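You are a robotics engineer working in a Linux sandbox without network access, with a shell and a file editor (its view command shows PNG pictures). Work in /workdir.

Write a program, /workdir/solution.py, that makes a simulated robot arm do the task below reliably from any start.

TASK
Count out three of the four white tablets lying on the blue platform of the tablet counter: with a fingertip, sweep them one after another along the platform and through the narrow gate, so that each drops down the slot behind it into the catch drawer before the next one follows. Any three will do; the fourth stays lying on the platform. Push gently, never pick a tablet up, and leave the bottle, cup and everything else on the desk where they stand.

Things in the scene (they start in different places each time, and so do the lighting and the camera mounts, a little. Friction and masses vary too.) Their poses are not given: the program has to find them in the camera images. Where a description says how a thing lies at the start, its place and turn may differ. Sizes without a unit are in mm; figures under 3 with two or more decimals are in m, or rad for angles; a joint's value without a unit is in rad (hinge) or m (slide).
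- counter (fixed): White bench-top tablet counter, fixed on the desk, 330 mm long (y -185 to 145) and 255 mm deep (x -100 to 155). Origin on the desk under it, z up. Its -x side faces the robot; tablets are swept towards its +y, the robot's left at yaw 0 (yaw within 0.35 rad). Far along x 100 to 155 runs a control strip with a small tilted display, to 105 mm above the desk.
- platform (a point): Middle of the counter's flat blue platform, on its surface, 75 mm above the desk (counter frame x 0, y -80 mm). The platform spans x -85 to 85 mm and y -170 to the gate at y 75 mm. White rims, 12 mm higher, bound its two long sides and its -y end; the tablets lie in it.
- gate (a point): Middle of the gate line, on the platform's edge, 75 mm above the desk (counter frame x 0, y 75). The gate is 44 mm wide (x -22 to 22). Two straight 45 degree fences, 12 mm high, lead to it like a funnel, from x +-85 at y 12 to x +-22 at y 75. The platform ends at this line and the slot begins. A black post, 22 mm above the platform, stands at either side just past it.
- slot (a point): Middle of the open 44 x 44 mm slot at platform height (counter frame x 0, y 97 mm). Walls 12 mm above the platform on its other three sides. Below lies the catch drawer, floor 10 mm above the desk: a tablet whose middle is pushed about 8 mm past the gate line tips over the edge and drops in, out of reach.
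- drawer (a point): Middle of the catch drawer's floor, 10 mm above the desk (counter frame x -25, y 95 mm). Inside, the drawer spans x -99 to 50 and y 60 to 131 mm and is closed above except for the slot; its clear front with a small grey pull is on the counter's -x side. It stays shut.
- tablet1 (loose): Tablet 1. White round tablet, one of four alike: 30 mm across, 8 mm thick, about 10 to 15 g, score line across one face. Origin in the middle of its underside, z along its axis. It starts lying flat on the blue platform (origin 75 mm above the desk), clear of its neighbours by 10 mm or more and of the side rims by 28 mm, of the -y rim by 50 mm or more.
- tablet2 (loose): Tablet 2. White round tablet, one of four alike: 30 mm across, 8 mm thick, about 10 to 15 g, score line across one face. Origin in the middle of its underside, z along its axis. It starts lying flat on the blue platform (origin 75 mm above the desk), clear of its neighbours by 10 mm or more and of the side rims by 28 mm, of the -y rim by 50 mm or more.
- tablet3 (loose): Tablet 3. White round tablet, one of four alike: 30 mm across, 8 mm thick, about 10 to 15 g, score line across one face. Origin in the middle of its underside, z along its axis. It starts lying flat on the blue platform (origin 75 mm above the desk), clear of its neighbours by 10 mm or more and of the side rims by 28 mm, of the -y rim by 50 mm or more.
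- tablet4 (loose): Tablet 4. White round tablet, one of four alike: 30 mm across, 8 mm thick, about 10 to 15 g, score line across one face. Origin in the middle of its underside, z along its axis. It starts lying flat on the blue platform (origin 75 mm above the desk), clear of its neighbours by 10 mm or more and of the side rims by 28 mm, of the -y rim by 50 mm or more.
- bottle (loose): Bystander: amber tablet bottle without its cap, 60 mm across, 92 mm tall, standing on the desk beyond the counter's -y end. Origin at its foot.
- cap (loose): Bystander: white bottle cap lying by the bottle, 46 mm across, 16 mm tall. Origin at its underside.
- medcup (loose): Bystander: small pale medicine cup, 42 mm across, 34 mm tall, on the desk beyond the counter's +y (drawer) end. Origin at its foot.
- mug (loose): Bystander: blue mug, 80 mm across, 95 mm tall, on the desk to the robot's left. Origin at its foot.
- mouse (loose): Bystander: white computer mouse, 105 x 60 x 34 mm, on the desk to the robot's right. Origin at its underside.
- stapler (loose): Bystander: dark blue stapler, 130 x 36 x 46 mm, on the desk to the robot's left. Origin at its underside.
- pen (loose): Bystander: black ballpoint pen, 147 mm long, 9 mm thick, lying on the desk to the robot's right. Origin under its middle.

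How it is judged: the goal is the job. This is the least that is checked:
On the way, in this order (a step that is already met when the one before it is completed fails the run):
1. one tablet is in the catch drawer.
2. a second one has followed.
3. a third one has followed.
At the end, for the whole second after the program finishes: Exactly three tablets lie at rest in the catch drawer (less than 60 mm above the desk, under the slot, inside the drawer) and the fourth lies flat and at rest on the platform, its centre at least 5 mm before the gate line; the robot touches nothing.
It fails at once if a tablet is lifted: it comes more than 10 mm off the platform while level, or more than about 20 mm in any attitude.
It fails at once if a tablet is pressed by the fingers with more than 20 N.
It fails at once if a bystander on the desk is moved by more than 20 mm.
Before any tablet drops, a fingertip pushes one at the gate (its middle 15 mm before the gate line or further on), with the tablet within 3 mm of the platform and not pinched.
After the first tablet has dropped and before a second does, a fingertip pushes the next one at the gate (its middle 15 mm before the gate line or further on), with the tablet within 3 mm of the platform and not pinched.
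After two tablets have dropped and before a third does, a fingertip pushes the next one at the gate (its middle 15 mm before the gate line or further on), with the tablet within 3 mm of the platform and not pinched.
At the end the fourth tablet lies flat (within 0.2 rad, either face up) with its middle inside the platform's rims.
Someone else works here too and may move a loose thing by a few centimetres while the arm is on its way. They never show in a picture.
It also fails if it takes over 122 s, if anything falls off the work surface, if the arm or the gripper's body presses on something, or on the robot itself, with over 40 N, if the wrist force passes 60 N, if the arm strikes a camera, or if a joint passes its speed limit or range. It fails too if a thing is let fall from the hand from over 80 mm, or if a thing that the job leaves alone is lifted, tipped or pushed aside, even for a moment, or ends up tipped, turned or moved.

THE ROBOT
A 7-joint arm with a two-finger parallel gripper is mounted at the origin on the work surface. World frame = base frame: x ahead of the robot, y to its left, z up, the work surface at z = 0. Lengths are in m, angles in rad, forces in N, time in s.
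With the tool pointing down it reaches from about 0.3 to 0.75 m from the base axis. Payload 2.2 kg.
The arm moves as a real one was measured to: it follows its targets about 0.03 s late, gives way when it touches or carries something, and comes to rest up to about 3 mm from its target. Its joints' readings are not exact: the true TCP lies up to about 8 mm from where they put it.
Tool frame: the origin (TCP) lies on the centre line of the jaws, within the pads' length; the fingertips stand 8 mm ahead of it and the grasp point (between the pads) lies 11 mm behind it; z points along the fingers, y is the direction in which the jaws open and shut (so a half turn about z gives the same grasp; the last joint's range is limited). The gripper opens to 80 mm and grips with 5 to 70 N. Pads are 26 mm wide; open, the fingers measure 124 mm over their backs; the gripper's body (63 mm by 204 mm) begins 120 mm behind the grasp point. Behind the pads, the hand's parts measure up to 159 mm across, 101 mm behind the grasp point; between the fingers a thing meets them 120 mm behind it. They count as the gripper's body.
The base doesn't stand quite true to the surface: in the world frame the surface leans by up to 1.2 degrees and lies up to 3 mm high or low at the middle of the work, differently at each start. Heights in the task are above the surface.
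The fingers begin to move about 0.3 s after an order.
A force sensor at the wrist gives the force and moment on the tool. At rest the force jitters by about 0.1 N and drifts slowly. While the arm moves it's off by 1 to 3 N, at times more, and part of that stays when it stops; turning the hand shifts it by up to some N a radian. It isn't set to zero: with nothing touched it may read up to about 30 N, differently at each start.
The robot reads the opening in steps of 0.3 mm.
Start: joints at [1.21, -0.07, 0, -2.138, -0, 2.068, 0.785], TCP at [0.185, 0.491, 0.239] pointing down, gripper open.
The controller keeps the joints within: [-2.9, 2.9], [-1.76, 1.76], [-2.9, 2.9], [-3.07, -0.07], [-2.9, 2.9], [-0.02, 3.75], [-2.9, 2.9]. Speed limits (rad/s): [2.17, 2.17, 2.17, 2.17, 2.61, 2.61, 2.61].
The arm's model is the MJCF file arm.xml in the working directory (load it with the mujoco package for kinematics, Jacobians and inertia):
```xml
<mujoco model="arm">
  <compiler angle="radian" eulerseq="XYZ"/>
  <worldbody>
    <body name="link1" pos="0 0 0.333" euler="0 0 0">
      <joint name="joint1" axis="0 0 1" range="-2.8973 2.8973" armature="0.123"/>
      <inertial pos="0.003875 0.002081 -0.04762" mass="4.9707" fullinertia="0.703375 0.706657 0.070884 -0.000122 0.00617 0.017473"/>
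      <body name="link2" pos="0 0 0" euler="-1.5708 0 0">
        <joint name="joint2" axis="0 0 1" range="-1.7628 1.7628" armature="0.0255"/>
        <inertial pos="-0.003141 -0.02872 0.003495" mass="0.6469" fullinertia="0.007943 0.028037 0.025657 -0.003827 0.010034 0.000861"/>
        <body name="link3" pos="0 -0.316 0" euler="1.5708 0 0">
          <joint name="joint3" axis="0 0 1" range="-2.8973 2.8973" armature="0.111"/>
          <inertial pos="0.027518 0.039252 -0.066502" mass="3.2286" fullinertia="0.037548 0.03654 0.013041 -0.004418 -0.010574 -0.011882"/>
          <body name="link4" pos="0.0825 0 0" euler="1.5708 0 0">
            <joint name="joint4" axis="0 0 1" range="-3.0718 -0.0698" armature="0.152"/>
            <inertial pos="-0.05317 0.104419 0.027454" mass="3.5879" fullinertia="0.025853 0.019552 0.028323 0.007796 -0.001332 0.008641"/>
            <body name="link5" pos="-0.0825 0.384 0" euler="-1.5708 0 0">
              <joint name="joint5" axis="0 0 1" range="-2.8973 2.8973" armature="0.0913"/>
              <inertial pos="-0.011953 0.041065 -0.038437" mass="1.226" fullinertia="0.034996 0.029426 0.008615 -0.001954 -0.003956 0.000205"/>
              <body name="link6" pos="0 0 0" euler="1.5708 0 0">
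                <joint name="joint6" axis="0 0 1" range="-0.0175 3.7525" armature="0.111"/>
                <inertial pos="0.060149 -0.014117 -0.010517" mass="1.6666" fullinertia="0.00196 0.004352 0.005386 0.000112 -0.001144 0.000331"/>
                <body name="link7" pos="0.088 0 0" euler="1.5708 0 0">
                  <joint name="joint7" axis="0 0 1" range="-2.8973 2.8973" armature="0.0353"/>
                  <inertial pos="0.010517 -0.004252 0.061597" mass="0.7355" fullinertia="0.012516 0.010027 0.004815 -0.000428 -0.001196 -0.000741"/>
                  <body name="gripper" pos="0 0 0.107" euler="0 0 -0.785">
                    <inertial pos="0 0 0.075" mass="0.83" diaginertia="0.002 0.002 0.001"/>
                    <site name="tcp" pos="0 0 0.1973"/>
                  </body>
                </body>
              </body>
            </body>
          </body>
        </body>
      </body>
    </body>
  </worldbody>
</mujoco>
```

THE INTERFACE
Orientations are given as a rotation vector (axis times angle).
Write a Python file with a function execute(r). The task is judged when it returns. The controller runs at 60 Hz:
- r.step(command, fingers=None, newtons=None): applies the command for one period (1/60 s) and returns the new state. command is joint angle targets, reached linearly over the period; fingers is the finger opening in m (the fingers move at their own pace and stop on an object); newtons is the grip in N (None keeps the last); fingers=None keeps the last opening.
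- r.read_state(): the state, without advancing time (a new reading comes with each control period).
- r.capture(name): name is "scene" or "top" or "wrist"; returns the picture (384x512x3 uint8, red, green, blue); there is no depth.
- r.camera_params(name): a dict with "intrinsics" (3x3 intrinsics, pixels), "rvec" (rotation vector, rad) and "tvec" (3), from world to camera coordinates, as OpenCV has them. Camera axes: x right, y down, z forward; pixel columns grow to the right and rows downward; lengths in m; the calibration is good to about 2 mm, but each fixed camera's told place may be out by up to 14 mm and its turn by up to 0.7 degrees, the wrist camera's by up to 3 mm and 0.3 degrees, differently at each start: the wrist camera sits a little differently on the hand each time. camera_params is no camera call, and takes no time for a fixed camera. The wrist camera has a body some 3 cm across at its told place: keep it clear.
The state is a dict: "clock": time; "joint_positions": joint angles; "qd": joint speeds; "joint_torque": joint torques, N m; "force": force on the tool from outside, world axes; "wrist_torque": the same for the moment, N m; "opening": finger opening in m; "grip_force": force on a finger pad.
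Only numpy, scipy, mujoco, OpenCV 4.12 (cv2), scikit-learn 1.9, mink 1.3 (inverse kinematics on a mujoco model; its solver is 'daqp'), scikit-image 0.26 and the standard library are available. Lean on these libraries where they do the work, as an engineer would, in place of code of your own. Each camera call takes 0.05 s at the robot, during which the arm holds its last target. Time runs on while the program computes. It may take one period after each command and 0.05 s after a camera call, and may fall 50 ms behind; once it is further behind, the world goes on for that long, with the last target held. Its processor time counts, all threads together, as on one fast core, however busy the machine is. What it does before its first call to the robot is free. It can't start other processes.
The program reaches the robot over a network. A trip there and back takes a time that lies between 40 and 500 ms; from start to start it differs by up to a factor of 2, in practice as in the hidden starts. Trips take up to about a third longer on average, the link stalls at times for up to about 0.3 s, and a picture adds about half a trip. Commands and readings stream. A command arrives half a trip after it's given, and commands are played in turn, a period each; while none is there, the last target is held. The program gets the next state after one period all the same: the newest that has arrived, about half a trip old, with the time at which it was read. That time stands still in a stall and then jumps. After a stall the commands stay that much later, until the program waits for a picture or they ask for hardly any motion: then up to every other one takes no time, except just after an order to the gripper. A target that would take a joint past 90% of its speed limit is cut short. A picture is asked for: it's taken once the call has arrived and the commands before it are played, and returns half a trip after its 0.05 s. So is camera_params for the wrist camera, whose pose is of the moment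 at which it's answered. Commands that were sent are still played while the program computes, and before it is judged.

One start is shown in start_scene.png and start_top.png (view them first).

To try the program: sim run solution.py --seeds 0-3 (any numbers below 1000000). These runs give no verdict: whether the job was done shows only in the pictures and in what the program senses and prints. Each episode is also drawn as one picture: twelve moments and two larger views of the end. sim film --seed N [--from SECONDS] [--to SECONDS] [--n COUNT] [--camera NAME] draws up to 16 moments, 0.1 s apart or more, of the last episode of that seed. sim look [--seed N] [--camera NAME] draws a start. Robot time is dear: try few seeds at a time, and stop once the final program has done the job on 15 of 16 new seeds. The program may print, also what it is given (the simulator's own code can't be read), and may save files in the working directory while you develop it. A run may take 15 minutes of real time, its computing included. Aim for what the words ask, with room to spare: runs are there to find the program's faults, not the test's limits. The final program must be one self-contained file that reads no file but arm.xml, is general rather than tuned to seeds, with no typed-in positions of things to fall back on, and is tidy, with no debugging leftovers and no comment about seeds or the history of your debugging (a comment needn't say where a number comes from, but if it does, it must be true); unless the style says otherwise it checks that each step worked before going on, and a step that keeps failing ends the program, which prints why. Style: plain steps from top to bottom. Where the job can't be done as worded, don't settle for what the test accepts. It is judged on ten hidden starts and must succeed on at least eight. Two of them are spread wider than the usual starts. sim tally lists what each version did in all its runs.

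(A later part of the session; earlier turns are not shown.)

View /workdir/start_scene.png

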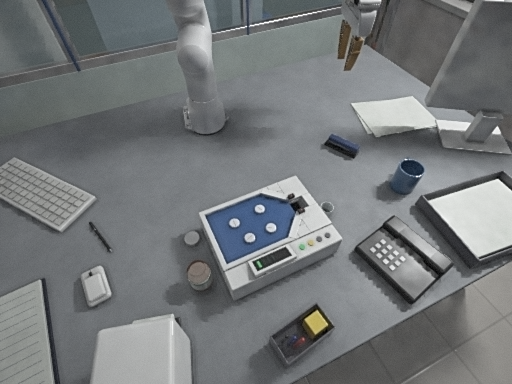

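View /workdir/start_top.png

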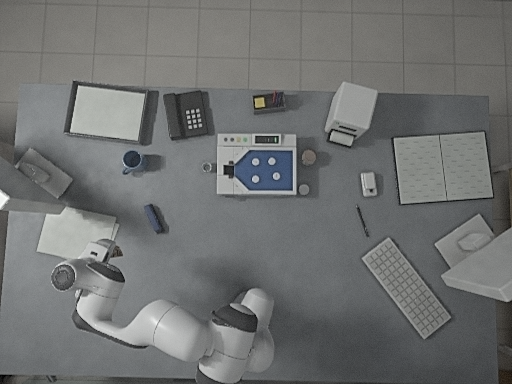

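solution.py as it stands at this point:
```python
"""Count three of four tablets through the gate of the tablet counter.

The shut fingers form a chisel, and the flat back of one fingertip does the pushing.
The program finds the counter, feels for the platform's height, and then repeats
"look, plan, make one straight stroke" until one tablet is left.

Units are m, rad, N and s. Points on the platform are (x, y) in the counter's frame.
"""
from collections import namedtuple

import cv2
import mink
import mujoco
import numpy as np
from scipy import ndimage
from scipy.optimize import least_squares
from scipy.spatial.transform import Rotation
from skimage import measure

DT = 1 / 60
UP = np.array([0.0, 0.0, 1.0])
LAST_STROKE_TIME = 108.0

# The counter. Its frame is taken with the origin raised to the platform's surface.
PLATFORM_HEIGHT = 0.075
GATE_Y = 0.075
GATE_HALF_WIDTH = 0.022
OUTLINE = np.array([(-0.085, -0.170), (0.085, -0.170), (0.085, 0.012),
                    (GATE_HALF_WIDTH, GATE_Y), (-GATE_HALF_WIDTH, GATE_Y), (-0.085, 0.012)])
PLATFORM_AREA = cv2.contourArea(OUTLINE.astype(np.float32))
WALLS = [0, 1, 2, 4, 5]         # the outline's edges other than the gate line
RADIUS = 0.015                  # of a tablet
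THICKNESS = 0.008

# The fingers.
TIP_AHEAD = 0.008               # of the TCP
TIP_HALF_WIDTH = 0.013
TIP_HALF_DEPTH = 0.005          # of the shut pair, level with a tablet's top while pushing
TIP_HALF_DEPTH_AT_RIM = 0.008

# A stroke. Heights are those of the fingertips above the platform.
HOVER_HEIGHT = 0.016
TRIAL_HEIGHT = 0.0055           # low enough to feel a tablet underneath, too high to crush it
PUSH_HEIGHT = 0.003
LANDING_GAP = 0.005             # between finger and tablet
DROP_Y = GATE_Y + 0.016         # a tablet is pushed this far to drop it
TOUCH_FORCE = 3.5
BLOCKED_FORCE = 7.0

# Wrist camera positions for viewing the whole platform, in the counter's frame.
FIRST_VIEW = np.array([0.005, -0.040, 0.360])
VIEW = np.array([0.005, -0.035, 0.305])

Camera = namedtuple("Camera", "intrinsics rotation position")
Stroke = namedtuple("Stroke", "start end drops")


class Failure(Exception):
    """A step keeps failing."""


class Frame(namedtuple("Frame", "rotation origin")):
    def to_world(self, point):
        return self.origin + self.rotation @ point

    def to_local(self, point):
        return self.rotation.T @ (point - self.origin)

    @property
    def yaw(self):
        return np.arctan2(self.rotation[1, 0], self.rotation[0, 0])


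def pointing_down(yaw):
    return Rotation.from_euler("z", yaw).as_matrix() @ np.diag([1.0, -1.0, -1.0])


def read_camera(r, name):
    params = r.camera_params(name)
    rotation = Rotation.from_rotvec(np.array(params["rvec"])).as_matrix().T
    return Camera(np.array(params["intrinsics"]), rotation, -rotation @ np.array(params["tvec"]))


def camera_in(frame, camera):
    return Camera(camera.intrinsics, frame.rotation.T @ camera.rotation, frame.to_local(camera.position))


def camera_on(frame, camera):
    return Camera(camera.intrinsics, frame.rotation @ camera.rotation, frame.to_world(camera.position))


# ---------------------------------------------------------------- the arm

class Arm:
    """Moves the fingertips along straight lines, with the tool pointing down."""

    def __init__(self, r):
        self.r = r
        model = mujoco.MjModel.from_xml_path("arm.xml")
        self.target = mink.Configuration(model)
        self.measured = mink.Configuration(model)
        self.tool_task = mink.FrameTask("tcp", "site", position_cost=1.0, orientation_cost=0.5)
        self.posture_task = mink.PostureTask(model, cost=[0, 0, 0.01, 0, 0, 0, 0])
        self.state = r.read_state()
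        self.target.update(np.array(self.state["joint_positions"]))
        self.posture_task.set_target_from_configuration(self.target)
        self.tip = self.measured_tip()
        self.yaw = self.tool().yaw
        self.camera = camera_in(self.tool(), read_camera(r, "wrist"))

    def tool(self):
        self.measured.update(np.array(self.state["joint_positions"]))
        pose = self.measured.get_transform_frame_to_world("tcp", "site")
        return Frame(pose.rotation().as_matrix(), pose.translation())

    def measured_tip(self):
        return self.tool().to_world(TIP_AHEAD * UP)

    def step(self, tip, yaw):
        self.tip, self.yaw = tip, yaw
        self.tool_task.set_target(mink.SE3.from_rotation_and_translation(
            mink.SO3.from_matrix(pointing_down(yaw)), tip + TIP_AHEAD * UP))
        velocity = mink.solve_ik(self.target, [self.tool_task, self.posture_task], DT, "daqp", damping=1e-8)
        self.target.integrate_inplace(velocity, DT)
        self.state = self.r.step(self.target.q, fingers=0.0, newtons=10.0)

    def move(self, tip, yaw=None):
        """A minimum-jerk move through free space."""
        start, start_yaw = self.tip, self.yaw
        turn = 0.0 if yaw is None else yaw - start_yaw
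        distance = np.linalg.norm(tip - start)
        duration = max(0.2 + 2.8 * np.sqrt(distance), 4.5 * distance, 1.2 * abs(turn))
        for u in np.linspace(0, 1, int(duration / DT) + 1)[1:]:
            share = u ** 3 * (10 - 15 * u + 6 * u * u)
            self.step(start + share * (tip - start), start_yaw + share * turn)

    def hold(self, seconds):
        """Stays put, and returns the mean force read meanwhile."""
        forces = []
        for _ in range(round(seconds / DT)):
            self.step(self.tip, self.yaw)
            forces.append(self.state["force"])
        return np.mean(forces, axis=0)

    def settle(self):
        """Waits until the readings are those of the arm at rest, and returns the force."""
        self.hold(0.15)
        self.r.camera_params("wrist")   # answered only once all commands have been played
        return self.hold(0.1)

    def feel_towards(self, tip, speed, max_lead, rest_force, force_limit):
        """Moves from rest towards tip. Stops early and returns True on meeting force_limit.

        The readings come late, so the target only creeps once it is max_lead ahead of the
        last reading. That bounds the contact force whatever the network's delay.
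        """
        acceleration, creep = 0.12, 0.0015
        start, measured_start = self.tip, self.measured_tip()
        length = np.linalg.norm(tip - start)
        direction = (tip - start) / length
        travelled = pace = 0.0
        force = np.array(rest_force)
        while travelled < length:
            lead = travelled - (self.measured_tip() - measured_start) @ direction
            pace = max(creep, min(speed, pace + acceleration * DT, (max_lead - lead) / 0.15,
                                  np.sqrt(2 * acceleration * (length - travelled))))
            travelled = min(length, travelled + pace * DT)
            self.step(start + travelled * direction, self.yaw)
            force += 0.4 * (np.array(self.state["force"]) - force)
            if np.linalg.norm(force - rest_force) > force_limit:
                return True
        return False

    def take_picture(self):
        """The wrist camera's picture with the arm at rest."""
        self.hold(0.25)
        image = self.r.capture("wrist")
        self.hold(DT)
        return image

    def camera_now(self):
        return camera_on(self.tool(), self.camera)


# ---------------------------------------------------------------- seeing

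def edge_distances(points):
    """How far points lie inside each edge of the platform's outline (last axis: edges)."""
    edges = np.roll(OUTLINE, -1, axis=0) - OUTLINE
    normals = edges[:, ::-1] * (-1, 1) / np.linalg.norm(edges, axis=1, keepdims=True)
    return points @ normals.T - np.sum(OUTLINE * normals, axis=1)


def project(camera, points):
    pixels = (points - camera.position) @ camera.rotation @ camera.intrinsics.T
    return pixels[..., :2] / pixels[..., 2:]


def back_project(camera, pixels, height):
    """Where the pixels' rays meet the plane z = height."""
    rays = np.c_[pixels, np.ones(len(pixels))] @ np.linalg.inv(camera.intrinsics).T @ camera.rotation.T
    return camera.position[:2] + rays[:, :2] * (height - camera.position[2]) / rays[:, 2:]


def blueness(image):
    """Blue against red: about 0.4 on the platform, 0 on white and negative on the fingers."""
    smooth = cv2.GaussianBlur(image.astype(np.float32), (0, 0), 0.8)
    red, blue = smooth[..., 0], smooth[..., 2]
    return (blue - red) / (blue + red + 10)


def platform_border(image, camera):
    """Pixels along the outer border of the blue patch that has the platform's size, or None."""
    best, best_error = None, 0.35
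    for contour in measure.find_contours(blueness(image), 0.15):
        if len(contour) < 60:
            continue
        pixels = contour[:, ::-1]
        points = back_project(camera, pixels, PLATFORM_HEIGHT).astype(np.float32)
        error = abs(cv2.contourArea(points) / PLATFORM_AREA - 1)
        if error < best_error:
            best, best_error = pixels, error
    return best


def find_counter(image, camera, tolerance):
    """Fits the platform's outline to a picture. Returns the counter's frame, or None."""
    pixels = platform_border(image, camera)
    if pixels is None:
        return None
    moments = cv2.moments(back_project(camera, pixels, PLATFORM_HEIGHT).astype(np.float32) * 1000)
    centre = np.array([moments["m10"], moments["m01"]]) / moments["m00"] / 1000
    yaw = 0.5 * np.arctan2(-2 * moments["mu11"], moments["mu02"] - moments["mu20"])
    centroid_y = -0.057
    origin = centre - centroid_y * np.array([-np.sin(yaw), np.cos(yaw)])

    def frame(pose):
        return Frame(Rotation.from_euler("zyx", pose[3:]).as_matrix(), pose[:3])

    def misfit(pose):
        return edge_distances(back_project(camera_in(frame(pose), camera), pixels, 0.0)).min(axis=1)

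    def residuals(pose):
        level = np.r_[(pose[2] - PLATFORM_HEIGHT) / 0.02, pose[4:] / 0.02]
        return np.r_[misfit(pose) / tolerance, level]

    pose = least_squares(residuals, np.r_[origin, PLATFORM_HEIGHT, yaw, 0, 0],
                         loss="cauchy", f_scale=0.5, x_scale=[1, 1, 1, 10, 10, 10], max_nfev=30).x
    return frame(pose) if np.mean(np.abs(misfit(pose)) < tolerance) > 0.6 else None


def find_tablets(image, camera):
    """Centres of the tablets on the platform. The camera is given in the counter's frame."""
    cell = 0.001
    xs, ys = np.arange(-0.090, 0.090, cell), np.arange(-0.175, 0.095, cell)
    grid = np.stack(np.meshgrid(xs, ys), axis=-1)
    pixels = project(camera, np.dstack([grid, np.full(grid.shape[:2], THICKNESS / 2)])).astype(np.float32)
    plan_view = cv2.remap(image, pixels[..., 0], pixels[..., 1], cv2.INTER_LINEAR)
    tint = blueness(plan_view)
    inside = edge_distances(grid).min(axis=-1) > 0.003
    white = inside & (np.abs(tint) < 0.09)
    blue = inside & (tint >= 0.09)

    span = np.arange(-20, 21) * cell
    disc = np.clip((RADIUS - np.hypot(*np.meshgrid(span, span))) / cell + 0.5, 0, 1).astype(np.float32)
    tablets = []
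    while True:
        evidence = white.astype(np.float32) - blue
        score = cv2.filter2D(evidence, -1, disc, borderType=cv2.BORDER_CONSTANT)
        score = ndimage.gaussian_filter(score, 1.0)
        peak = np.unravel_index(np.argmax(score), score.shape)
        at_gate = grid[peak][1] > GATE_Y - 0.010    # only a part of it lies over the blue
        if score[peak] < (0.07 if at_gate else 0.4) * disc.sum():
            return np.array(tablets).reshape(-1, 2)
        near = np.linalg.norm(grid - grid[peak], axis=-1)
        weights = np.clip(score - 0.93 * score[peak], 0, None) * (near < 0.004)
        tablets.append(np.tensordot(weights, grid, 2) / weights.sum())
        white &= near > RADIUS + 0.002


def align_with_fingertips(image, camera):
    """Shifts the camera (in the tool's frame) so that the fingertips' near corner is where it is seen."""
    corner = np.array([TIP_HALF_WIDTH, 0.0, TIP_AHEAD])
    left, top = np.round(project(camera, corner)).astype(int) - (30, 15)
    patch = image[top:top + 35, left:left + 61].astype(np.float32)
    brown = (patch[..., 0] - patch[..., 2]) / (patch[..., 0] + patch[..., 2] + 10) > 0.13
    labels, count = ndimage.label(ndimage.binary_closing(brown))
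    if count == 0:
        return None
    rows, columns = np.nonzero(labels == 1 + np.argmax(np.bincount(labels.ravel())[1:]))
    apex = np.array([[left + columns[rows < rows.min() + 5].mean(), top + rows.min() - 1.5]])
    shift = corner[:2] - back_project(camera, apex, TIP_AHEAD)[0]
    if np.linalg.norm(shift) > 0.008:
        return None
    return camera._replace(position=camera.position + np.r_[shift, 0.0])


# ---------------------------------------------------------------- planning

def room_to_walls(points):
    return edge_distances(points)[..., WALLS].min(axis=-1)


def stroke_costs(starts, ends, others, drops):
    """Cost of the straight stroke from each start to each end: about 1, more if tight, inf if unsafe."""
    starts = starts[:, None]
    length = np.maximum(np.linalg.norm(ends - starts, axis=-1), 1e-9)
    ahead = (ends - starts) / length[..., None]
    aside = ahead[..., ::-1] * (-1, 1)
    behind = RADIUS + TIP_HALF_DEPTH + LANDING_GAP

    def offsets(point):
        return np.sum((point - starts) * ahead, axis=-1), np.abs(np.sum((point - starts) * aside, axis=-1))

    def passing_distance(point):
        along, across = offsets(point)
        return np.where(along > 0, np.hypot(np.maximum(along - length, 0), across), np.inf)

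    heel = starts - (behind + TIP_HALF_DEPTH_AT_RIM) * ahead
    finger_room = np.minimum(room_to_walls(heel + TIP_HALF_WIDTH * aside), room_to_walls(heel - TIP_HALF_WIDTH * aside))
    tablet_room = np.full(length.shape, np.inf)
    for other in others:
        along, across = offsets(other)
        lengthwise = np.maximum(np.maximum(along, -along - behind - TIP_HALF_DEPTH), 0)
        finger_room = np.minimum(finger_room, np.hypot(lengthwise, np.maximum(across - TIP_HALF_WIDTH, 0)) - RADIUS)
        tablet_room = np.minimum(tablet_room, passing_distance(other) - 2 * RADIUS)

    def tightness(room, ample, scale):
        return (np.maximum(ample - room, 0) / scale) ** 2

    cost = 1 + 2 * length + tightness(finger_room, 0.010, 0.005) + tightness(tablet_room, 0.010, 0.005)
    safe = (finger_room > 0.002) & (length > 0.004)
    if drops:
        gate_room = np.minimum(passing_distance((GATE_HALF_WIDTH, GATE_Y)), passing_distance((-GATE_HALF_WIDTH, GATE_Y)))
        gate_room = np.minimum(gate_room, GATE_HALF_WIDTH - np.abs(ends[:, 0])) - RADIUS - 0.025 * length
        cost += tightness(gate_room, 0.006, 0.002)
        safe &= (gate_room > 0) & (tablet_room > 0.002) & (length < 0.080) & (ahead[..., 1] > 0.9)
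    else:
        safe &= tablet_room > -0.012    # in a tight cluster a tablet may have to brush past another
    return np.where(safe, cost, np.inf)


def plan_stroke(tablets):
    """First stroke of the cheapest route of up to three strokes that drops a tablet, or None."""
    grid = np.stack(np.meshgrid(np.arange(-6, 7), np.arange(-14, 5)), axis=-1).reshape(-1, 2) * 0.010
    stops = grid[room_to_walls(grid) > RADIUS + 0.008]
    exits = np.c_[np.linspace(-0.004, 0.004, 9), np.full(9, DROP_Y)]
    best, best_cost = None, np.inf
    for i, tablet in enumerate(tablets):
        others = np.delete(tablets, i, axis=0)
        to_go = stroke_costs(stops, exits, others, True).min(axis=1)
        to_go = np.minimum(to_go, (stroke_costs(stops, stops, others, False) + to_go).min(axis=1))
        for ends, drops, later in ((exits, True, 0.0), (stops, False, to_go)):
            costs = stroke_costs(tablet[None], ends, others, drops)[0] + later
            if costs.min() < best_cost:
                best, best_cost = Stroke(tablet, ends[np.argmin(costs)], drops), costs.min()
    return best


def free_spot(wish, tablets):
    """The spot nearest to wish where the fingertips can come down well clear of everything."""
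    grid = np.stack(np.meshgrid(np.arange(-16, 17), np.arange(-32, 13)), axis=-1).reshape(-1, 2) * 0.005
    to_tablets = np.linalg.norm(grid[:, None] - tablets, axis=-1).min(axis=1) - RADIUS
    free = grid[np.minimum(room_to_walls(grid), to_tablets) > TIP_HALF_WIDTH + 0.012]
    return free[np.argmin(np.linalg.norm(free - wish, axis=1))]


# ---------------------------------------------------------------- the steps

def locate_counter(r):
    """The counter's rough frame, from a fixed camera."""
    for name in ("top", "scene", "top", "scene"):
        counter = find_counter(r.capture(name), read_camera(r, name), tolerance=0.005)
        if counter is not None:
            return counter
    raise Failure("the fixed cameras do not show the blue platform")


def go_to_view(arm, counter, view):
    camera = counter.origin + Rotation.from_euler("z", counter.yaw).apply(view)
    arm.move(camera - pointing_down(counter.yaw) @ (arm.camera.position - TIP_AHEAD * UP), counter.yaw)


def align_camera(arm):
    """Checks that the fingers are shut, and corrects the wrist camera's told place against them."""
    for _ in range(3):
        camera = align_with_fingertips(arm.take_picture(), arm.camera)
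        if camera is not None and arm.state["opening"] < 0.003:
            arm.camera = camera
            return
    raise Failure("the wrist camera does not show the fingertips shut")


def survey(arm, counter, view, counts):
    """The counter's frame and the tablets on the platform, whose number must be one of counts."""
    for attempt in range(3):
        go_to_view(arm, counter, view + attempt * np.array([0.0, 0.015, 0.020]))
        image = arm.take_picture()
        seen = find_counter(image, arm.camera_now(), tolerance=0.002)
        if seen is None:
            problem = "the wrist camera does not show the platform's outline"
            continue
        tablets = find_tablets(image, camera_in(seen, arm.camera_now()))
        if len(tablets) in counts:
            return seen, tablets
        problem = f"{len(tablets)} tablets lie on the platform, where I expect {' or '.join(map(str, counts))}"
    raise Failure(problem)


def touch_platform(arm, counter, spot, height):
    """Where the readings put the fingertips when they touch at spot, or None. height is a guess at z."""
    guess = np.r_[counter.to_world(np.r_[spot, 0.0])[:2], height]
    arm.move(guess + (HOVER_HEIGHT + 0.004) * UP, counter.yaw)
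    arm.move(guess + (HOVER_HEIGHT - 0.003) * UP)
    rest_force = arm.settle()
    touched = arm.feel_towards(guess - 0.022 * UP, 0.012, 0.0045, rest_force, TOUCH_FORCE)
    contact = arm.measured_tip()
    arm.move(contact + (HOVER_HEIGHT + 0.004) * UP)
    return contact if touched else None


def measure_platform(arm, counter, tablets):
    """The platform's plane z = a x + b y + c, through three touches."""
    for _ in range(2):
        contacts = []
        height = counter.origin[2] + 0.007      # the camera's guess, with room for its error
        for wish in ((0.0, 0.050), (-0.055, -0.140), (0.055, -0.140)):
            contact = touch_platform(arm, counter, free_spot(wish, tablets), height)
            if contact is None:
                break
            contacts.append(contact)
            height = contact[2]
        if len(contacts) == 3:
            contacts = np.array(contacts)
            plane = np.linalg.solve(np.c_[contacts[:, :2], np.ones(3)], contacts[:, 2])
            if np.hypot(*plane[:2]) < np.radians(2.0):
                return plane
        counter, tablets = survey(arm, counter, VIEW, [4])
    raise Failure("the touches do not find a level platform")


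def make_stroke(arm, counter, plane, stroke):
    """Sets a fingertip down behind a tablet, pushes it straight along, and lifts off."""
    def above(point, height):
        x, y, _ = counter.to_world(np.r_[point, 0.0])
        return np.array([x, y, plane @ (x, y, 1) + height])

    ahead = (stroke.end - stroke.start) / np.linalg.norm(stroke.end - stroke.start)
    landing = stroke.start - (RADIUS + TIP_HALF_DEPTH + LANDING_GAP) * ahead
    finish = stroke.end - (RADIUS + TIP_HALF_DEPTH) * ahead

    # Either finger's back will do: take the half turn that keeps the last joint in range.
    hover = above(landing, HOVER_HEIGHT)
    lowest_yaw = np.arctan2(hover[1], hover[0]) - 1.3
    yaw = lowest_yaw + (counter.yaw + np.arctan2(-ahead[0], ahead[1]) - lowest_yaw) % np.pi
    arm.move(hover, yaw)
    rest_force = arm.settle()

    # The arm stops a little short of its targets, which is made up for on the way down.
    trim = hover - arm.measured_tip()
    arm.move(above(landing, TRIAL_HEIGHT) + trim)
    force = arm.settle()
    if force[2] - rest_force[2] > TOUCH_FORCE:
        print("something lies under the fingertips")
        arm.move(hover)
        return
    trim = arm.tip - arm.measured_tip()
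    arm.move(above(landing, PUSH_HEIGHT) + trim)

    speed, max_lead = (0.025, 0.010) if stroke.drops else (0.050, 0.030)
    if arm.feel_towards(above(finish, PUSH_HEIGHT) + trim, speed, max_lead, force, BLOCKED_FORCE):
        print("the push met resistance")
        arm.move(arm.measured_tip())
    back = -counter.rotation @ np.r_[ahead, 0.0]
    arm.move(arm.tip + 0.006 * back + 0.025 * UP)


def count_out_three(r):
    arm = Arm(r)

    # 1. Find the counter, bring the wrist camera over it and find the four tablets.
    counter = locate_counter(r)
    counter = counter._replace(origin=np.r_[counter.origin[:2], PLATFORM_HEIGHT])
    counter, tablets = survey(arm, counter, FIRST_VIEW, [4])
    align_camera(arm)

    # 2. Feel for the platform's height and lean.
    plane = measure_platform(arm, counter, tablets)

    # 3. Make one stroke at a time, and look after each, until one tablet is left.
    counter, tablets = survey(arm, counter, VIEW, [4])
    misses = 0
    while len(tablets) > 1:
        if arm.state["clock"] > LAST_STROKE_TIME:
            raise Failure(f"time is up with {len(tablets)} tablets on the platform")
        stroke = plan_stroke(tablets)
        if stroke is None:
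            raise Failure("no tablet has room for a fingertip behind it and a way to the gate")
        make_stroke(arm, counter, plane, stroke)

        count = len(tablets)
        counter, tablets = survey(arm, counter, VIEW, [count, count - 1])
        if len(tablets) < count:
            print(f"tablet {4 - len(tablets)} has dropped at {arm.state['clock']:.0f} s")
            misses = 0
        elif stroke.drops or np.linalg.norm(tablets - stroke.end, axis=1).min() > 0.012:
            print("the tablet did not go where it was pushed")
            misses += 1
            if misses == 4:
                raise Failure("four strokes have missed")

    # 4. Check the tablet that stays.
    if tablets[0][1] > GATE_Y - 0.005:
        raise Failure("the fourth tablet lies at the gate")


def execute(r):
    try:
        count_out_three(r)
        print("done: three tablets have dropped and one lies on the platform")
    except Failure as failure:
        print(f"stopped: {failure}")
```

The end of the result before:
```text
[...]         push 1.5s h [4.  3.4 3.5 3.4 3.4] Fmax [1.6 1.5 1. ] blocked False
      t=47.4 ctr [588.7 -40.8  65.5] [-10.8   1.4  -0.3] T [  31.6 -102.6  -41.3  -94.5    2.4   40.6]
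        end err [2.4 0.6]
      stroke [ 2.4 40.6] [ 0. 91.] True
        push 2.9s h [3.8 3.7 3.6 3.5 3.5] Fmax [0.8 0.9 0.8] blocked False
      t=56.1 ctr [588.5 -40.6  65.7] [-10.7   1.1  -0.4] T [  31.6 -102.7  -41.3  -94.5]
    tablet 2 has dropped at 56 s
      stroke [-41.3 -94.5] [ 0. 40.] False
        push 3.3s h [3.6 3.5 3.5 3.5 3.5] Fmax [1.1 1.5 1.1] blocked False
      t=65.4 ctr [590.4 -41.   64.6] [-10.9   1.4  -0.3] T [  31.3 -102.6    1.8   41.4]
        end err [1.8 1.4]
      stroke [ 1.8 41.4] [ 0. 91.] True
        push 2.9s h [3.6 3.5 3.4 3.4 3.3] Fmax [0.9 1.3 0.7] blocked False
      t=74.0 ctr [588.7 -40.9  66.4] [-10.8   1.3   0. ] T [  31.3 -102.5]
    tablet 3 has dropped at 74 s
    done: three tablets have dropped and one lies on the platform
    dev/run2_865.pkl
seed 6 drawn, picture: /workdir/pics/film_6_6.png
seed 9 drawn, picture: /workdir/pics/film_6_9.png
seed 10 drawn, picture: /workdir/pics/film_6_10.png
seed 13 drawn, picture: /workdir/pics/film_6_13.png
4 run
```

```bash
cd /workdir; cat > dev/t2.py <<'E'
import sys,glob,pickle;sys.path.insert(0,'.')
from solution import *
rows=[]
for f in ['dev/run3_864.pkl','dev/run1_845.pkl','dev/run2_865.pkl']:
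    L,P=pickle.load(open(f,'rb'))
    im,cam,ct,n=P[3];cam=Camera(*cam)
    v=cv2.resize(im[:250,50:400],None,fx=2,fy=2,interpolation=cv2.INTER_CUBIC)
    for x,y in platform_border(im,cam): cv2.circle(v,(int((x-50+.5)*2),int((y+.5)*2)),0,(255,0,0))
    b=np.clip(blueness(im)[:250,50:400]*400+100,0,255).astype(np.uint8);b=cv2.resize(cv2.applyColorMap(b,cv2.COLORMAP_JET)[...,::-1],(560,400));b=np.pad(b,((0,100),(0,0),(0,0)))
    t=cv2.resize(P[1][0][200:250,215:265],(500,500),interpolation=cv2.INTER_NEAREST)
    rows.append(np.hstack([v,b,t]))
    print(cam.intrinsics.ravel(), im[30:50,100:120].mean((0,1)), im[180:200,100:130].mean((0,1)))
cv2.imwrite('/tmp/z.png',np.vstack(rows)[...,::-1])
E
python dev/t2.py
```

View /tmp/z.png

```text
[273.89296292   0.         257.01791671   0.         273.89296292
 191.66774816   0.           0.           1.        ] [200.1675 191.0625 185.845 ] [217.02       209.29166667 203.42333333]
[273.89296292   0.         257.01791671   0.         273.89296292
 191.66774816   0.           0.           1.        ] [203.24   195.1425 189.4075] [204.24666667 195.92666667 190.00333333]
[273.89296292   0.         257.01791671   0.         273.89296292
 191.66774816   0.           0.           1.        ] [220.13  214.865 211.515] [221.46166667 216.12833333 212.515     ]
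```

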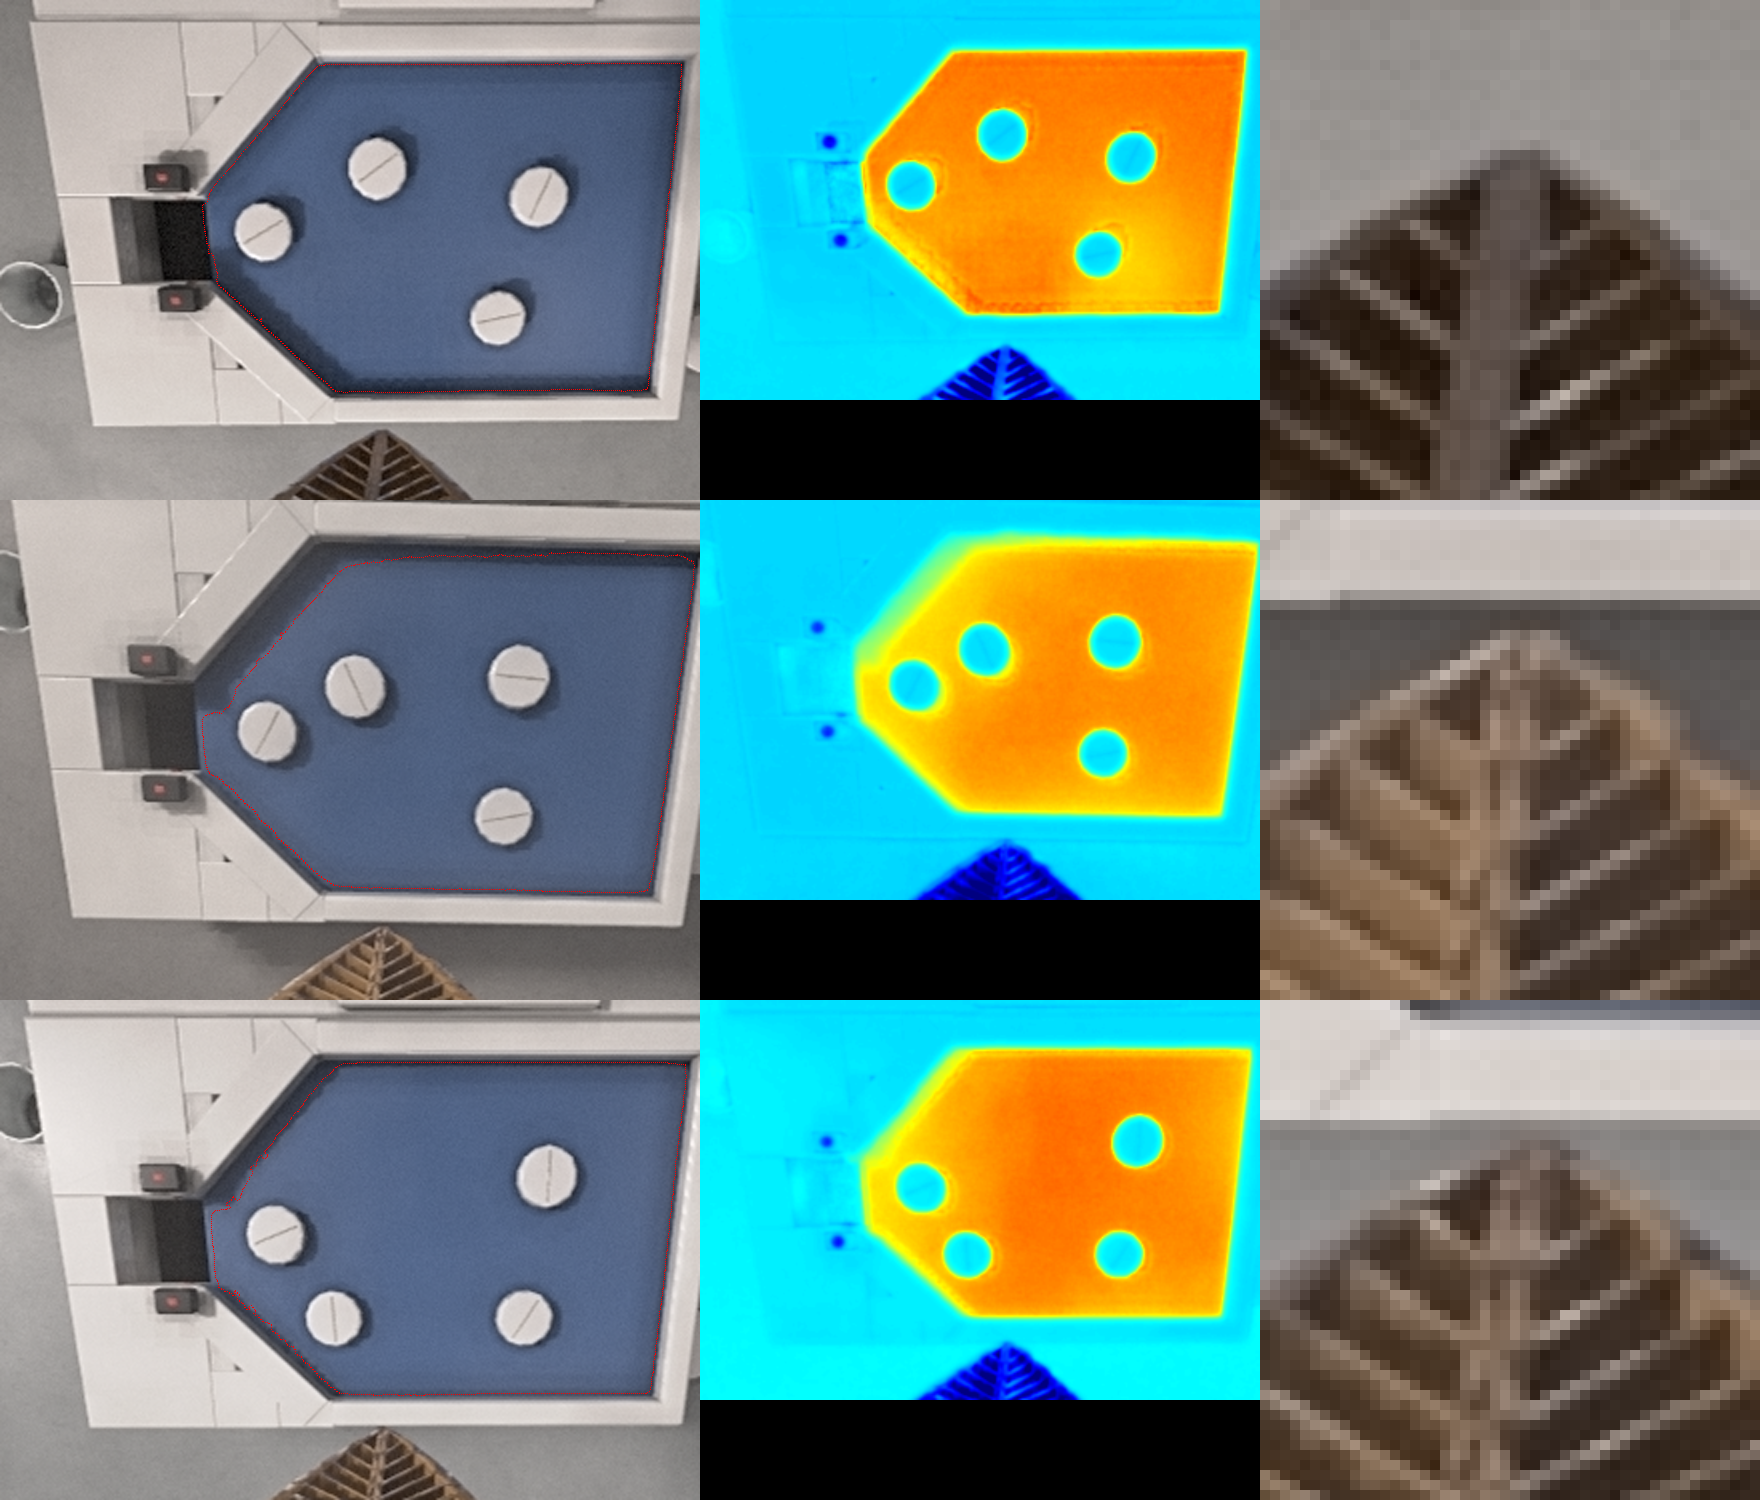

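```bash
cd /workdir; python - <<'E'
s=open('solution.py').read()
a=s.index('def blueness');b=s.index('def find_counter')
s=s[:a]+'''def blueness_and_brightness(image):
    """Blue against red (0.3 on the platform, 0 on white), and the red channel, in which the platform is dark."""
    smooth = cv2.GaussianBlur(image.astype(np.float32), (0, 0), 0.7)
    grey = smooth.sum(axis=-1)
    white = np.median(smooth[grey >= np.percentile(grey, 97)], axis=0)
    red, blue = smooth[..., 0] / white[0], smooth[..., 2] / white[2]
    return (blue - red) / (blue + red + 0.04), red


def platform_border(image, camera):
    """Pixels along the outer border of the blue patch that has the platform's size, or None."""
    def platform_sized(field):
        contours = [contour[:, ::-1] for contour in measure.find_contours(field, 0.0) if len(contour) > 60]
        errors = [abs(cv2.contourArea(back_project(camera, pixels, PLATFORM_HEIGHT).astype(np.float32))
                      / PLATFORM_AREA - 1) for pixels in contours]
        return contours[np.argmin(errors)] if errors and min(errors) < 0.35 else None

    blueness, brightness = blueness_and_brightness(image)
    rough = platform_sized(blueness - 0.15)
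    if rough is None:
        return None
    # Colour is blurred in the pictures; the exact border is where the brighter walls begin.
    patch = cv2.fillPoly(np.zeros(blueness.shape, np.uint8), [np.round(rough).astype(np.int32)], 1) > 0
    floor = np.median(brightness[patch])
    return platform_sized(np.minimum(blueness - 0.05, 1.25 * floor - brightness))


'''+s[b:]
s=s.replace('''    plan_view = cv2.remap(image, pixels[..., 0], pixels[..., 1], cv2.INTER_LINEAR)
    tint = blueness(plan_view)
    inside = edge_distances(grid).min(axis=-1) > 0.003
    white = inside & (np.abs(tint) < 0.09)
    blue = inside & (tint >= 0.09)
''','''    blueness, brightness = (cv2.remap(channel, pixels[..., 0], pixels[..., 1], cv2.INTER_LINEAR)
                            for channel in blueness_and_brightness(image))
    inside = edge_distances(grid).min(axis=-1) > 0.003
    white = inside & (blueness < 0.11) & (brightness > 1.1 * np.median(brightness[inside]))
    blue = inside & ~white
''')
a=s.index('def align_with_fingertips');b=s.index('# ---------------------------------------------------------------- planning')
s=s[:a]+'''def align_with_fingertips(image, camera):
    """Shifts the camera (in the tool's frame) until the shut fingers' flanks lie on edges in the picture."""
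    smooth = cv2.GaussianBlur(image.astype(np.float32), (0, 0), 0.6)
    span = np.arange(-0.005, 0.0051, 0.00025)
    shifts = np.stack(np.meshgrid(span, span, [0.0]), axis=-1).reshape(-1, 1, 3)
    rise = np.linspace(0.001, 0.022, 22)
    score = 0.0
    for side in (-1, 1):
        flank = np.c_[np.full(rise.shape, TIP_HALF_WIDTH), side * (0.002 + TIP_FLARE * rise), TIP_AHEAD - rise]

        def colours(outward):
            pixels = project(camera, flank + (0, side * outward, 0) - shifts).astype(np.float32)
            return cv2.remap(smooth, pixels[..., 0], pixels[..., 1], cv2.INTER_LINEAR)

        # The ribs make edges too; the flank is the one with plain background beside it.
        step = np.linalg.norm(colours(0.0015) - colours(-0.0015), axis=-1)
        clutter = np.linalg.norm(colours(0.006) - colours(0.0025), axis=-1)
        score += np.mean(np.sqrt(step) - np.sqrt(clutter), axis=1)
    return camera._replace(position=camera.position + shifts[np.argmax(score), 0]), score.max()


'''+s[b:]
s=s.replace("TIP_HALF_DEPTH = 0.005 ","TIP_FLARE = 0.6                 # a finger's gain in thickness per unit of length\nTIP_HALF_DEPTH = 0.005 ")
open('solution.py','w').write(s)
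E
cat > dev/t3.py <<'E'
import sys,glob,pickle,time;sys.path.insert(0,'.')
from solution import *
np.set_printoptions(precision=1,suppress=True,linewidth=170)
for f in sorted(glob.glob('dev/run*.pkl')):
    L,P=pickle.load(open(f,'rb'));print(f)
    ct=Camera(*P[0][2])
    for im,cam,c2,n in P:
        cam=Camera(*cam);t=time.time()
        c=find_counter(im,cam,.002);T=find_tablets(im,camera_in(c,cam));t=time.time()-t
        e=edge_distances(back_project(camera_in(c,cam),platform_border(im,cam),0)).min(1)
        a,sc=align_with_fingertips(im,ct)
        print('  ',c.origin*1e3,Rotation.from_matrix(c.rotation).as_euler('zyx',degrees=True),f'{np.median(abs(e))*1e3:.2f} {np.mean(abs(e)<.002):.2f} {t:.2f}',(a.position-ct.position)[:2]*1e3,f'{sc:.1f}',T[np.argsort(T[:,1])].ravel()*1e3)
E
python dev/t3.py
```

```text
dev/run0_881.pkl
   [526.5  17.4  73.7] [-17.8   0.7   0.6] 0.32 1.00 0.19 [ 2.3 -1.5] 11.9 [-31.9 -89.2  41.3 -88.8  26.1  -1.7 -28.6   0.2]
   [526.5  17.4  73.8] [-17.8   0.7   0.7] 0.34 1.00 0.24 [ 2.  -1.5] 11.6 [-31.9 -89.1  41.3 -88.8  26.1  -1.7 -28.6   0.1]
   [529.5  17.1  74. ] [-17.9   0.5   0.6] 0.23 1.00 0.15 [ 1.8 -2.2] 12.3 [-32.  -89.3  41.1 -88.7  25.9  -1.8 -28.7   0.2]
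   [529.4  17.   74.3] [-17.8   0.4   0.7] 0.27 1.00 0.15 [ 1.8 -2. ] 11.6 [-32.  -89.1  41.  -88.6  25.8  -1.6  -9.7  18.3]
   [529.5  17.2  74. ] [-17.8   0.4   0.5] 0.25 1.00 0.13 [ 1.8 -1.7] 12.2 [-32.  -89.3  41.1 -88.8  25.9  -1.9]
   [529.7  17.5  73.4] [-17.9   0.7   0.1] 0.23 1.00 0.13 [ 1.8 -1.7] 12.4 [-32.  -89.8  41.  -89.1   0.7  37.6]
   [529.6  17.4  73.8] [-17.9   0.7   0.3] 0.26 1.00 0.11 [ 1.8 -1.7] 12.6 [-32.  -89.5  41.1 -88.9]
   [529.5  17.2  73.8] [-17.9   0.6   0.5] 0.19 1.00 0.11 [ 1.8 -1.7] 12.5 [ 41.1 -88.7   1.9  38. ]
   [529.6  17.3  74.1] [-17.8   0.5   0.5] 0.23 1.00 0.10 [ 1.5 -2. ] 12.5 [ 41.  -88.8]
dev/run1_845.pkl
   [474.9  21.1  75.3] [10.4 -0.1  0.2] 0.29 0.97 0.14 [-0.8 -2. ] 11.5 [ 27.  -87.9 -41.5 -84.6  21.2  -8.1 -25.2   6.7]
   [474.9  21.1  75.3] [10.4 -0.1  0.2] 0.28 0.98 0.22 [-0.8 -2. ] 11.4 [ 27.  -87.9 -41.5 -84.6  21.2  -8.1 -25.3   6.6]
   [473.7  22.   75.3] [10.4  0.   0. ] 0.40 0.97 0.23 [-0.8 -1.7] 10.0 [ 26.9 -88.1 -41.5 -84.8  21.2  -8.2 -25.4   6.4]
   [472.7  22.5  73.5] [10.6 -0.8 -0.9] 0.41 0.97 0.25 [-0.8 -1.7] 10.2 [ 27.1 -88.8 -41.3 -85.3  22.   -8.7   0.4  36. ]
   [473.8  22.1  75.6] [10.3  0.2  0.1] 0.39 0.98 0.19 [-0.5 -1.7] 9.8 [ 26.8 -88.  -41.6 -84.9  21.   -8.3]
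   [473.5  22.2  74.7] [10.4 -0.1 -0.2] 0.37 0.99 0.12 [-0.8 -1.7] 9.9 [ 26.9 -88.2 -41.4 -84.9  -3.1  36. ]
   [473.5  22.2  74.6] [10.5 -0.3 -0.4] 0.38 0.98 0.12 [-0.5 -1.7] 10.0 [ 27.  -88.4 -41.5 -85. ]
   [473.8  22.1  75. ] [10.4  0.  -0.1] 0.34 1.00 0.15 [-0.5 -1.5] 9.9 [ 26.8 -88.1  -2.1  37.3]
   [473.8  22.   75.4] [10.3  0.2  0.1] 0.34 1.00 0.15 [-0.5 -1.7] 9.7 [ 26.8 -88.1]
dev/run2_865.pkl
   [586.9 -40.6  74.2] [-10.5   0.5   0.1] 0.34 0.97 0.22 [ 0.5 -2.5] 11.6 [  31.5 -102.5  -39.6  -94.4  -39.5    7.5   40.6    8.4]
   [586.9 -40.5  74.1] [-10.5   0.6   0. ] 0.33 0.98 0.24 [ 0.5 -2.5] 11.5 [  31.5 -102.6  -39.6  -94.4  -39.5    7.4   40.6    8.4]
   [588.3 -38.6  74.6] [-10.5   0.3  -0.1] 0.32 0.99 0.23 [ 0.3 -3.2] 11.5 [  31.1 -102.7  -39.8  -94.7  -39.6    7.1   40.4    8. ]
   [588.4 -38.7  74.5] [-10.5   0.3  -0.1] 0.23 1.00 0.16 [ 0.  -3.5] 11.3 [  31.1 -102.7  -39.8  -94.6  -39.8    7.3    3.6   35.5]
   [588.  -38.6  73.8] [-10.6   0.5  -0.2] 0.23 1.00 0.16 [ 0.3 -3.2] 11.6 [  31.1 -102.7  -39.8  -94.7  -39.8    7.1]
   [588.3 -38.7  74.2] [-10.6   0.6  -0.1] 0.19 1.00 0.16 [ 0.  -3.2] 12.2 [  31.2 -102.7  -39.6  -94.8    3.6   36.9]
   [588.2 -38.4  74.3] [-10.5   0.3  -0.3] 0.23 1.00 0.13 [ 0.  -3.2] 12.0 [  31.1 -102.8  -39.7  -94.9]
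   [589.4 -39.3  73.8] [-10.5   0.2   0.3] 0.19 1.00 0.15 [ 0.  -3.2] 12.3 [  31.3 -102.3    3.5   38. ]
   [588.4 -38.7  74.9] [-10.6   0.4   0. ] 0.21 1.00 0.15 [ 0.  -3.2] 12.3 [  31.1 -102.6]
dev/run3_864.pkl
   [467.9  44.6  80.1] [-6.3  1.5  0.3] 0.26 1.00 0.23 [ 1.  -1.7] 16.9 [  21.2 -100.5  -41.2  -81.9   34.7  -17.7  -20.2   -2.8]
   [467.9  44.6  80.2] [-6.3  1.6  0.3] 0.25 1.00 0.22 [ 1.  -1.5] 17.0 [  21.2 -100.6  -41.1  -82.    34.5  -17.8  -20.2   -2.8]
   [470.3  49.3  80.5] [-6.5  1.1  0.4] 0.37 0.99 0.22 [ 0.8 -1.7] 16.3 [  21.3 -100.1  -41.1  -81.8   34.7  -17.7  -20.2   -2.8]
   [469.9  49.4  80.4] [-6.4  0.9  0.2] 0.43 1.00 0.19 [ 0.8 -1.5] 16.7 [  21.5 -100.2  -40.9  -81.7   34.9  -17.8    3.9   42.1]
   [470.   49.6  79.9] [-6.4  1.  -0.1] 0.36 1.00 0.13 [ 0.8 -1.7] 16.5 [  21.5 -100.4  -40.8  -82.    34.9  -17.9]
   [470.3  49.6  79.5] [-6.6  1.4 -0.3] 0.37 1.00 0.12 [ 0.8 -1.7] 16.4 [  21.4 -100.5  -41.   -82.1   -1.    40.5]
   [470.1  49.6  79.9] [-6.4  1.  -0.1] 0.38 1.00 0.11 [ 0.8 -1.7] 16.7 [  21.3 -100.6  -40.9  -82. ]
   [470.2  49.7  79.6] [-6.5  1.2 -0.4] 0.43 0.99 0.10 [ 0.8 -1.5] 16.5 [  21.3 -100.6    3.8   42.2]
   [470.   49.7  80. ] [-6.4  1.  -0.2] 0.42 0.99 0.10 [ 1.  -1.5] 16.5 [  21.3 -100.6]
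dev/run4_853.pkl
   [545.   -0.3  73.8] [-15.2   1.    0.8] 0.19 1.00 0.15 [1.3 1. ] 15.0 [ 23.2 -86.9 -29.  -86.9 -30.3 -17.1  29.3   7.5]
   [545.   -0.3  73.8] [-15.2   1.    0.8] 0.18 1.00 0.15 [1.3 1. ] 15.3 [ 23.2 -87.  -29.  -86.9 -30.3 -17.1  29.3   7.5]
   [546.5  -2.7  74.4] [-15.3   1.3   0.9] 0.19 1.00 0.15 [1. 1.] 15.4 [ 23.1 -86.8 -29.  -86.6 -30.5 -17.1  29.1   7.5]
   [546.8  -2.4  73.8] [-15.4   1.7   0.5] 0.25 1.00 0.15 [1. 1.] 15.3 [-29.  -87.1  23.  -87.1 -30.8 -17.6   0.3  36.8]
   [546.7  -2.3  73.9] [-15.4   1.6   0.5] 0.21 1.00 0.13 [1. 1.] 15.2 [ 23.  -87.1 -29.  -87.  -30.6 -17.6]
   [546.7  -2.3  73.7] [-15.3   1.5   0.4] 0.24 1.00 0.13 [1. 1.] 15.7 [ 23.  -87.1 -28.9 -87.1   1.1  38.4]
   [546.4  -2.9  74.5] [-15.3   1.2   1.1] 0.18 1.00 0.15 [1.  0.8] 15.5 [ 23.2 -86.6 -28.9 -86.3]
   [546.8  -2.4  73.6] [-15.4   1.6   0.4] 0.24 1.00 0.15 [1. 1.] 15.6 [-29.  -87.   -0.   37.8]
   [546.7  -2.3  73.7] [-15.3   1.5   0.4] 0.23 1.00 0.15 [1. 1.] 15.9 [-28.9 -87.1]
```

```bash
cd /workdir; python - <<'E'
s=open('solution.py').read()
s=s.replace('''    """Shifts the camera (in the tool's frame) until the shut fingers' flanks lie on edges in the picture."""''','''    """Shifts the camera (in the tool's frame) until the shut fingers' flanks lie on edges in the picture.

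    Returns the shifted camera, or None if there are no such edges.
    """''')
s=s.replace('''    return camera._replace(position=camera.position + shifts[np.argmax(score), 0]), score.max()
''','''    if score.max() < 4.0:
        return None
    return camera._replace(position=camera.position + shifts[np.argmax(score), 0])
''')
a=s.index('def touch_platform');b=s.index('def make_stroke')
s=s[:a]+'''def touch_platform(arm, counter, spot, height):
    """Where the readings put the fingertips when they touch at spot, or None. height is a guess at z."""
    guess = np.r_[counter.to_world(np.r_[spot, 0.0])[:2], height]
    arm.move(guess + 0.020 * UP, counter.yaw)
    arm.move(guess + 0.010 * UP)
    rest_force = arm.settle()
    arm.feel_towards(guess - 0.020 * UP, 0.012, 0.0045, rest_force, TOUCH_FORCE)
    pressing = arm.settle()[2] - rest_force[2]
    contact = arm.measured_tip()
    arm.move(contact + 0.020 * UP)
    return contact if pressing > 0.7 * TOUCH_FORCE else None


def measure_platform(arm, counter, tablets):
    """The platform's plane z = a x + b y + c through three touches, and a fresh survey."""
    for _ in range(2):
        spots = np.array([free_spot(wish, tablets) for wish in TOUCH_SPOTS])
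        contacts = []
        for spot in spots:
            contact = touch_platform(arm, counter, spot, contacts[-1][2] if contacts else counter.origin[2])
            if contact is None:
                break
            contacts.append(contact)
        counter, tablets = survey(arm, counter, VIEW, [4])

        # A tablet moved under a spot in the meantime would have been touched instead.
        spots_free = np.linalg.norm(spots[:, None] - tablets, axis=-1).min() > RADIUS + TIP_HALF_WIDTH
        if len(contacts) == 3 and spots_free:
            contacts = np.array(contacts)
            plane = np.linalg.solve(np.c_[contacts[:, :2], np.ones(3)], contacts[:, 2])
            if np.hypot(*plane[:2]) < np.radians(2.5):
                return plane, counter, tablets
        print("the touches are in doubt")
    raise Failure("the touches do not find a level platform")


'''+s[b:]
s=s.replace('''    plane = measure_platform(arm, counter, tablets)
''','''    plane, counter, tablets = measure_platform(arm, counter, tablets)
''').replace('''left.
    counter, tablets = survey(arm, counter, VIEW, [4])
''','''left.
''')
s=s.replace('''WALLS = [0, 1, 2, 4, 5]         # the outline's edges other than the gate line
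''','''WALLS = [0, 1, 2, 4, 5]         # the outline's edges other than the gate line
TOUCH_SPOTS = ((0.0, 0.050), (-0.055, -0.140), (0.055, -0.140))
''')
s=s.replace('''    centroid_y = -0.057
    origin = centre - centroid_y * np''','''    origin = centre - CENTROID_Y * np''').replace('''WALLS = [0''','''CENTROID_Y = -0.057             # of the outline
WALLS = [0''')
open('solution.py','w').write(s)
E
cat > dev/inj.py <<'E'

_plan=plan_stroke;K=[0]
def plan_stroke(T):
    K[0]+=1;k=K[0];T=T[np.argsort(T[:,1])]
    if k==1: return Stroke(T[3]+(0,.025),T[3]+(0,.05),False)
    if k==2:
        return Stroke(T[1],T[2+np.argmin(abs(T[2:,0]-T[1,0]))]-(0,.027),False)
    if k==4: return Stroke(T[3],np.array([.017,.085]),True)
    s=_plan(T)
    if s.drops and 'hang' not in G: G['hang']=1; return s._replace(end=np.array([0,.076]))
    return s
LAST_STROKE_TIME=112
E
sed -i 's/misses == 4/misses == MAX_MISSES/; s/"four strokes have missed"/f"{misses} strokes have missed since the last drop"/; s/^LAST_STROKE_TIME = 108.0/LAST_STROKE_TIME = 108.0\nMAX_MISSES = 4/' solution.py
cat solution.py dev/dbg_tail.py dev/inj.py > dev/dbg2.py; echo "MAX_MISSES=9" >> dev/dbg2.py; sim run dev/dbg2.py --seeds 9
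```

```text
seed 9: ran (104.21 s, 0.9 s of it while the program computed)
  peaks (forces smoothed over 0.04 s; joint_speed as a share of its limit): {'wrist_N': 10.13, 'joint_speed': 0.56}
  printed:
      t=4.2 ctr [475.   21.   75.4] [10.3  0.   0.3] T [ 26.9 -87.9 -41.7 -84.4  21.1  -7.8 -25.5   6.8]
      cam shift [-0.8 -1.7  0. ] [  82.1   13.5 -177. ]
      t=12.5 touch [ 0. 50.] [465.5  69.7  69.9] vision z 75.7 F 7.3
      t=18.5 touch [ -55. -140.] [ 445.4 -126.2   71.6] vision z 74.5 F 7.1
      t=24.4 touch [  55. -140.] [ 553.5 -106.6   69.8] vision z 74.6 F 5.5
      t=26.8 ctr [473.4  22.4  74.7] [10.4 -0.1 -0.3] T [ 26.9 -88.4 -41.5 -85.   21.1  -8.4 -25.3   6.1]
      stroke [-25.3  31.1] [-25.3  56.1] False
    something lies under the fingertips
      t=32.4 ctr [473.3  22.7  74.3] [10.5 -0.3 -0.7] T [ 26.7 -88.8 -41.6 -85.2  21.3  -8.8 -23.5   5.8]
        end err [  1.7 -50.3]
    the tablet did not go where it was pushed
      stroke [-41.6 -85.2] [-23.5 -21.2] False
        push 2.0s h [3.8 3.5 3.1 3.1 3.1] Fmax [1.3 1.1 1. ] blocked False
      t=40.6 ctr [473.8  21.9  75.7] [10.3  0.1  0.3] T [ 26.8 -87.8 -22.8 -20.4  20.9  -8.  -23.4   8.7]
        end err [0.7 0.8]
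      stroke [20.9 -8. ] [10. 40.] False
        push 1.5s h [3.6 3.2 3.2 3.1 3.2] Fmax [1.2 1.3 0.9] blocked False
      t=48.3 ctr [473.2  22.3  74.3] [10.5 -0.4 -0.5] T [ 27.  -88.4 -22.5 -20.8 -22.9   8.7  11.8  39.2]
        end err [ 1.8 -0.8]
      stroke [11.8 39.2] [17. 85.] True
        push 3.1s h [2.6 2.6 2.8 2.9 2.9] Fmax [0.8 1.2 1.4] blocked False
      t=58.0 ctr [473.6  22.4  74.7] [10.4 -0.  -0.4] T [ 26.8 -88.3 -22.9 -20.4 -23.4   8.9]
    tablet 1 has dropped at 58 s
      stroke [ 26.8 -88.3] [10. 40.] False
        push 3.3s h [2.7 2.7 2.7 2.7 2.7] Fmax [1.2 1.1 1.5] blocked False
      t=67.8 ctr [473.   22.8  73.2] [10.6 -0.7 -1.3] T [-22.5 -21.5 -23.    8.4  12.9  39.8]
        end err [ 2.9 -0.2]
      stroke [12.9 39.8] [ 0. 76.] True
        push 2.9s h [3.1 3.1 3.1 3.1 3.1] Fmax [1.2 1.1 1. ] blocked False
      t=77.0 ctr [473.6  22.5  74.6] [10.4 -0.1 -0.5] T [-23.  -20.6 -23.4   8.8]
    tablet 2 has dropped at 77 s
      stroke [-23.4   8.8] [10.  0.] False
        push 1.2s h [4.4 3.9 3.9 4.1 3.3] Fmax [1.2 0.7 1. ] blocked False
      t=85.2 ctr [473.7  21.9  75.2] [10.3  0.1  0.1] T [-22.8 -20.5  10.9   1.4]
        end err [0.9 1.4]
      stroke [10.9  1.4] [ 0. 40.] False
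        push 1.3s h [4.1 2.9 2.8 3.  2.9] Fmax [1.  0.9 0.8] blocked False
      t=92.7 ctr [473.2  22.7  73.7] [10.6 -0.5 -1. ] T [-22.7 -21.4   1.1  38.8]
        end err [ 1.1 -1.2]
      stroke [ 1.1 38.8] [ 0. 91.] True
        push 3.5s h [3.3 3.1 3.1 3.1 3.1] Fmax [1.2 1.2 1.1] blocked False
      t=102.4 ctr [473.4  22.5  74.5] [10.5 -0.3 -0.5] T [-22.7 -21.3]
    tablet 3 has dropped at 102 s
    done: three tablets have dropped and one lies on the platform
    dev/run5_845.pkl
seed 9 drawn, picture: /workdir/pics/film_7_9.png
1 run
```

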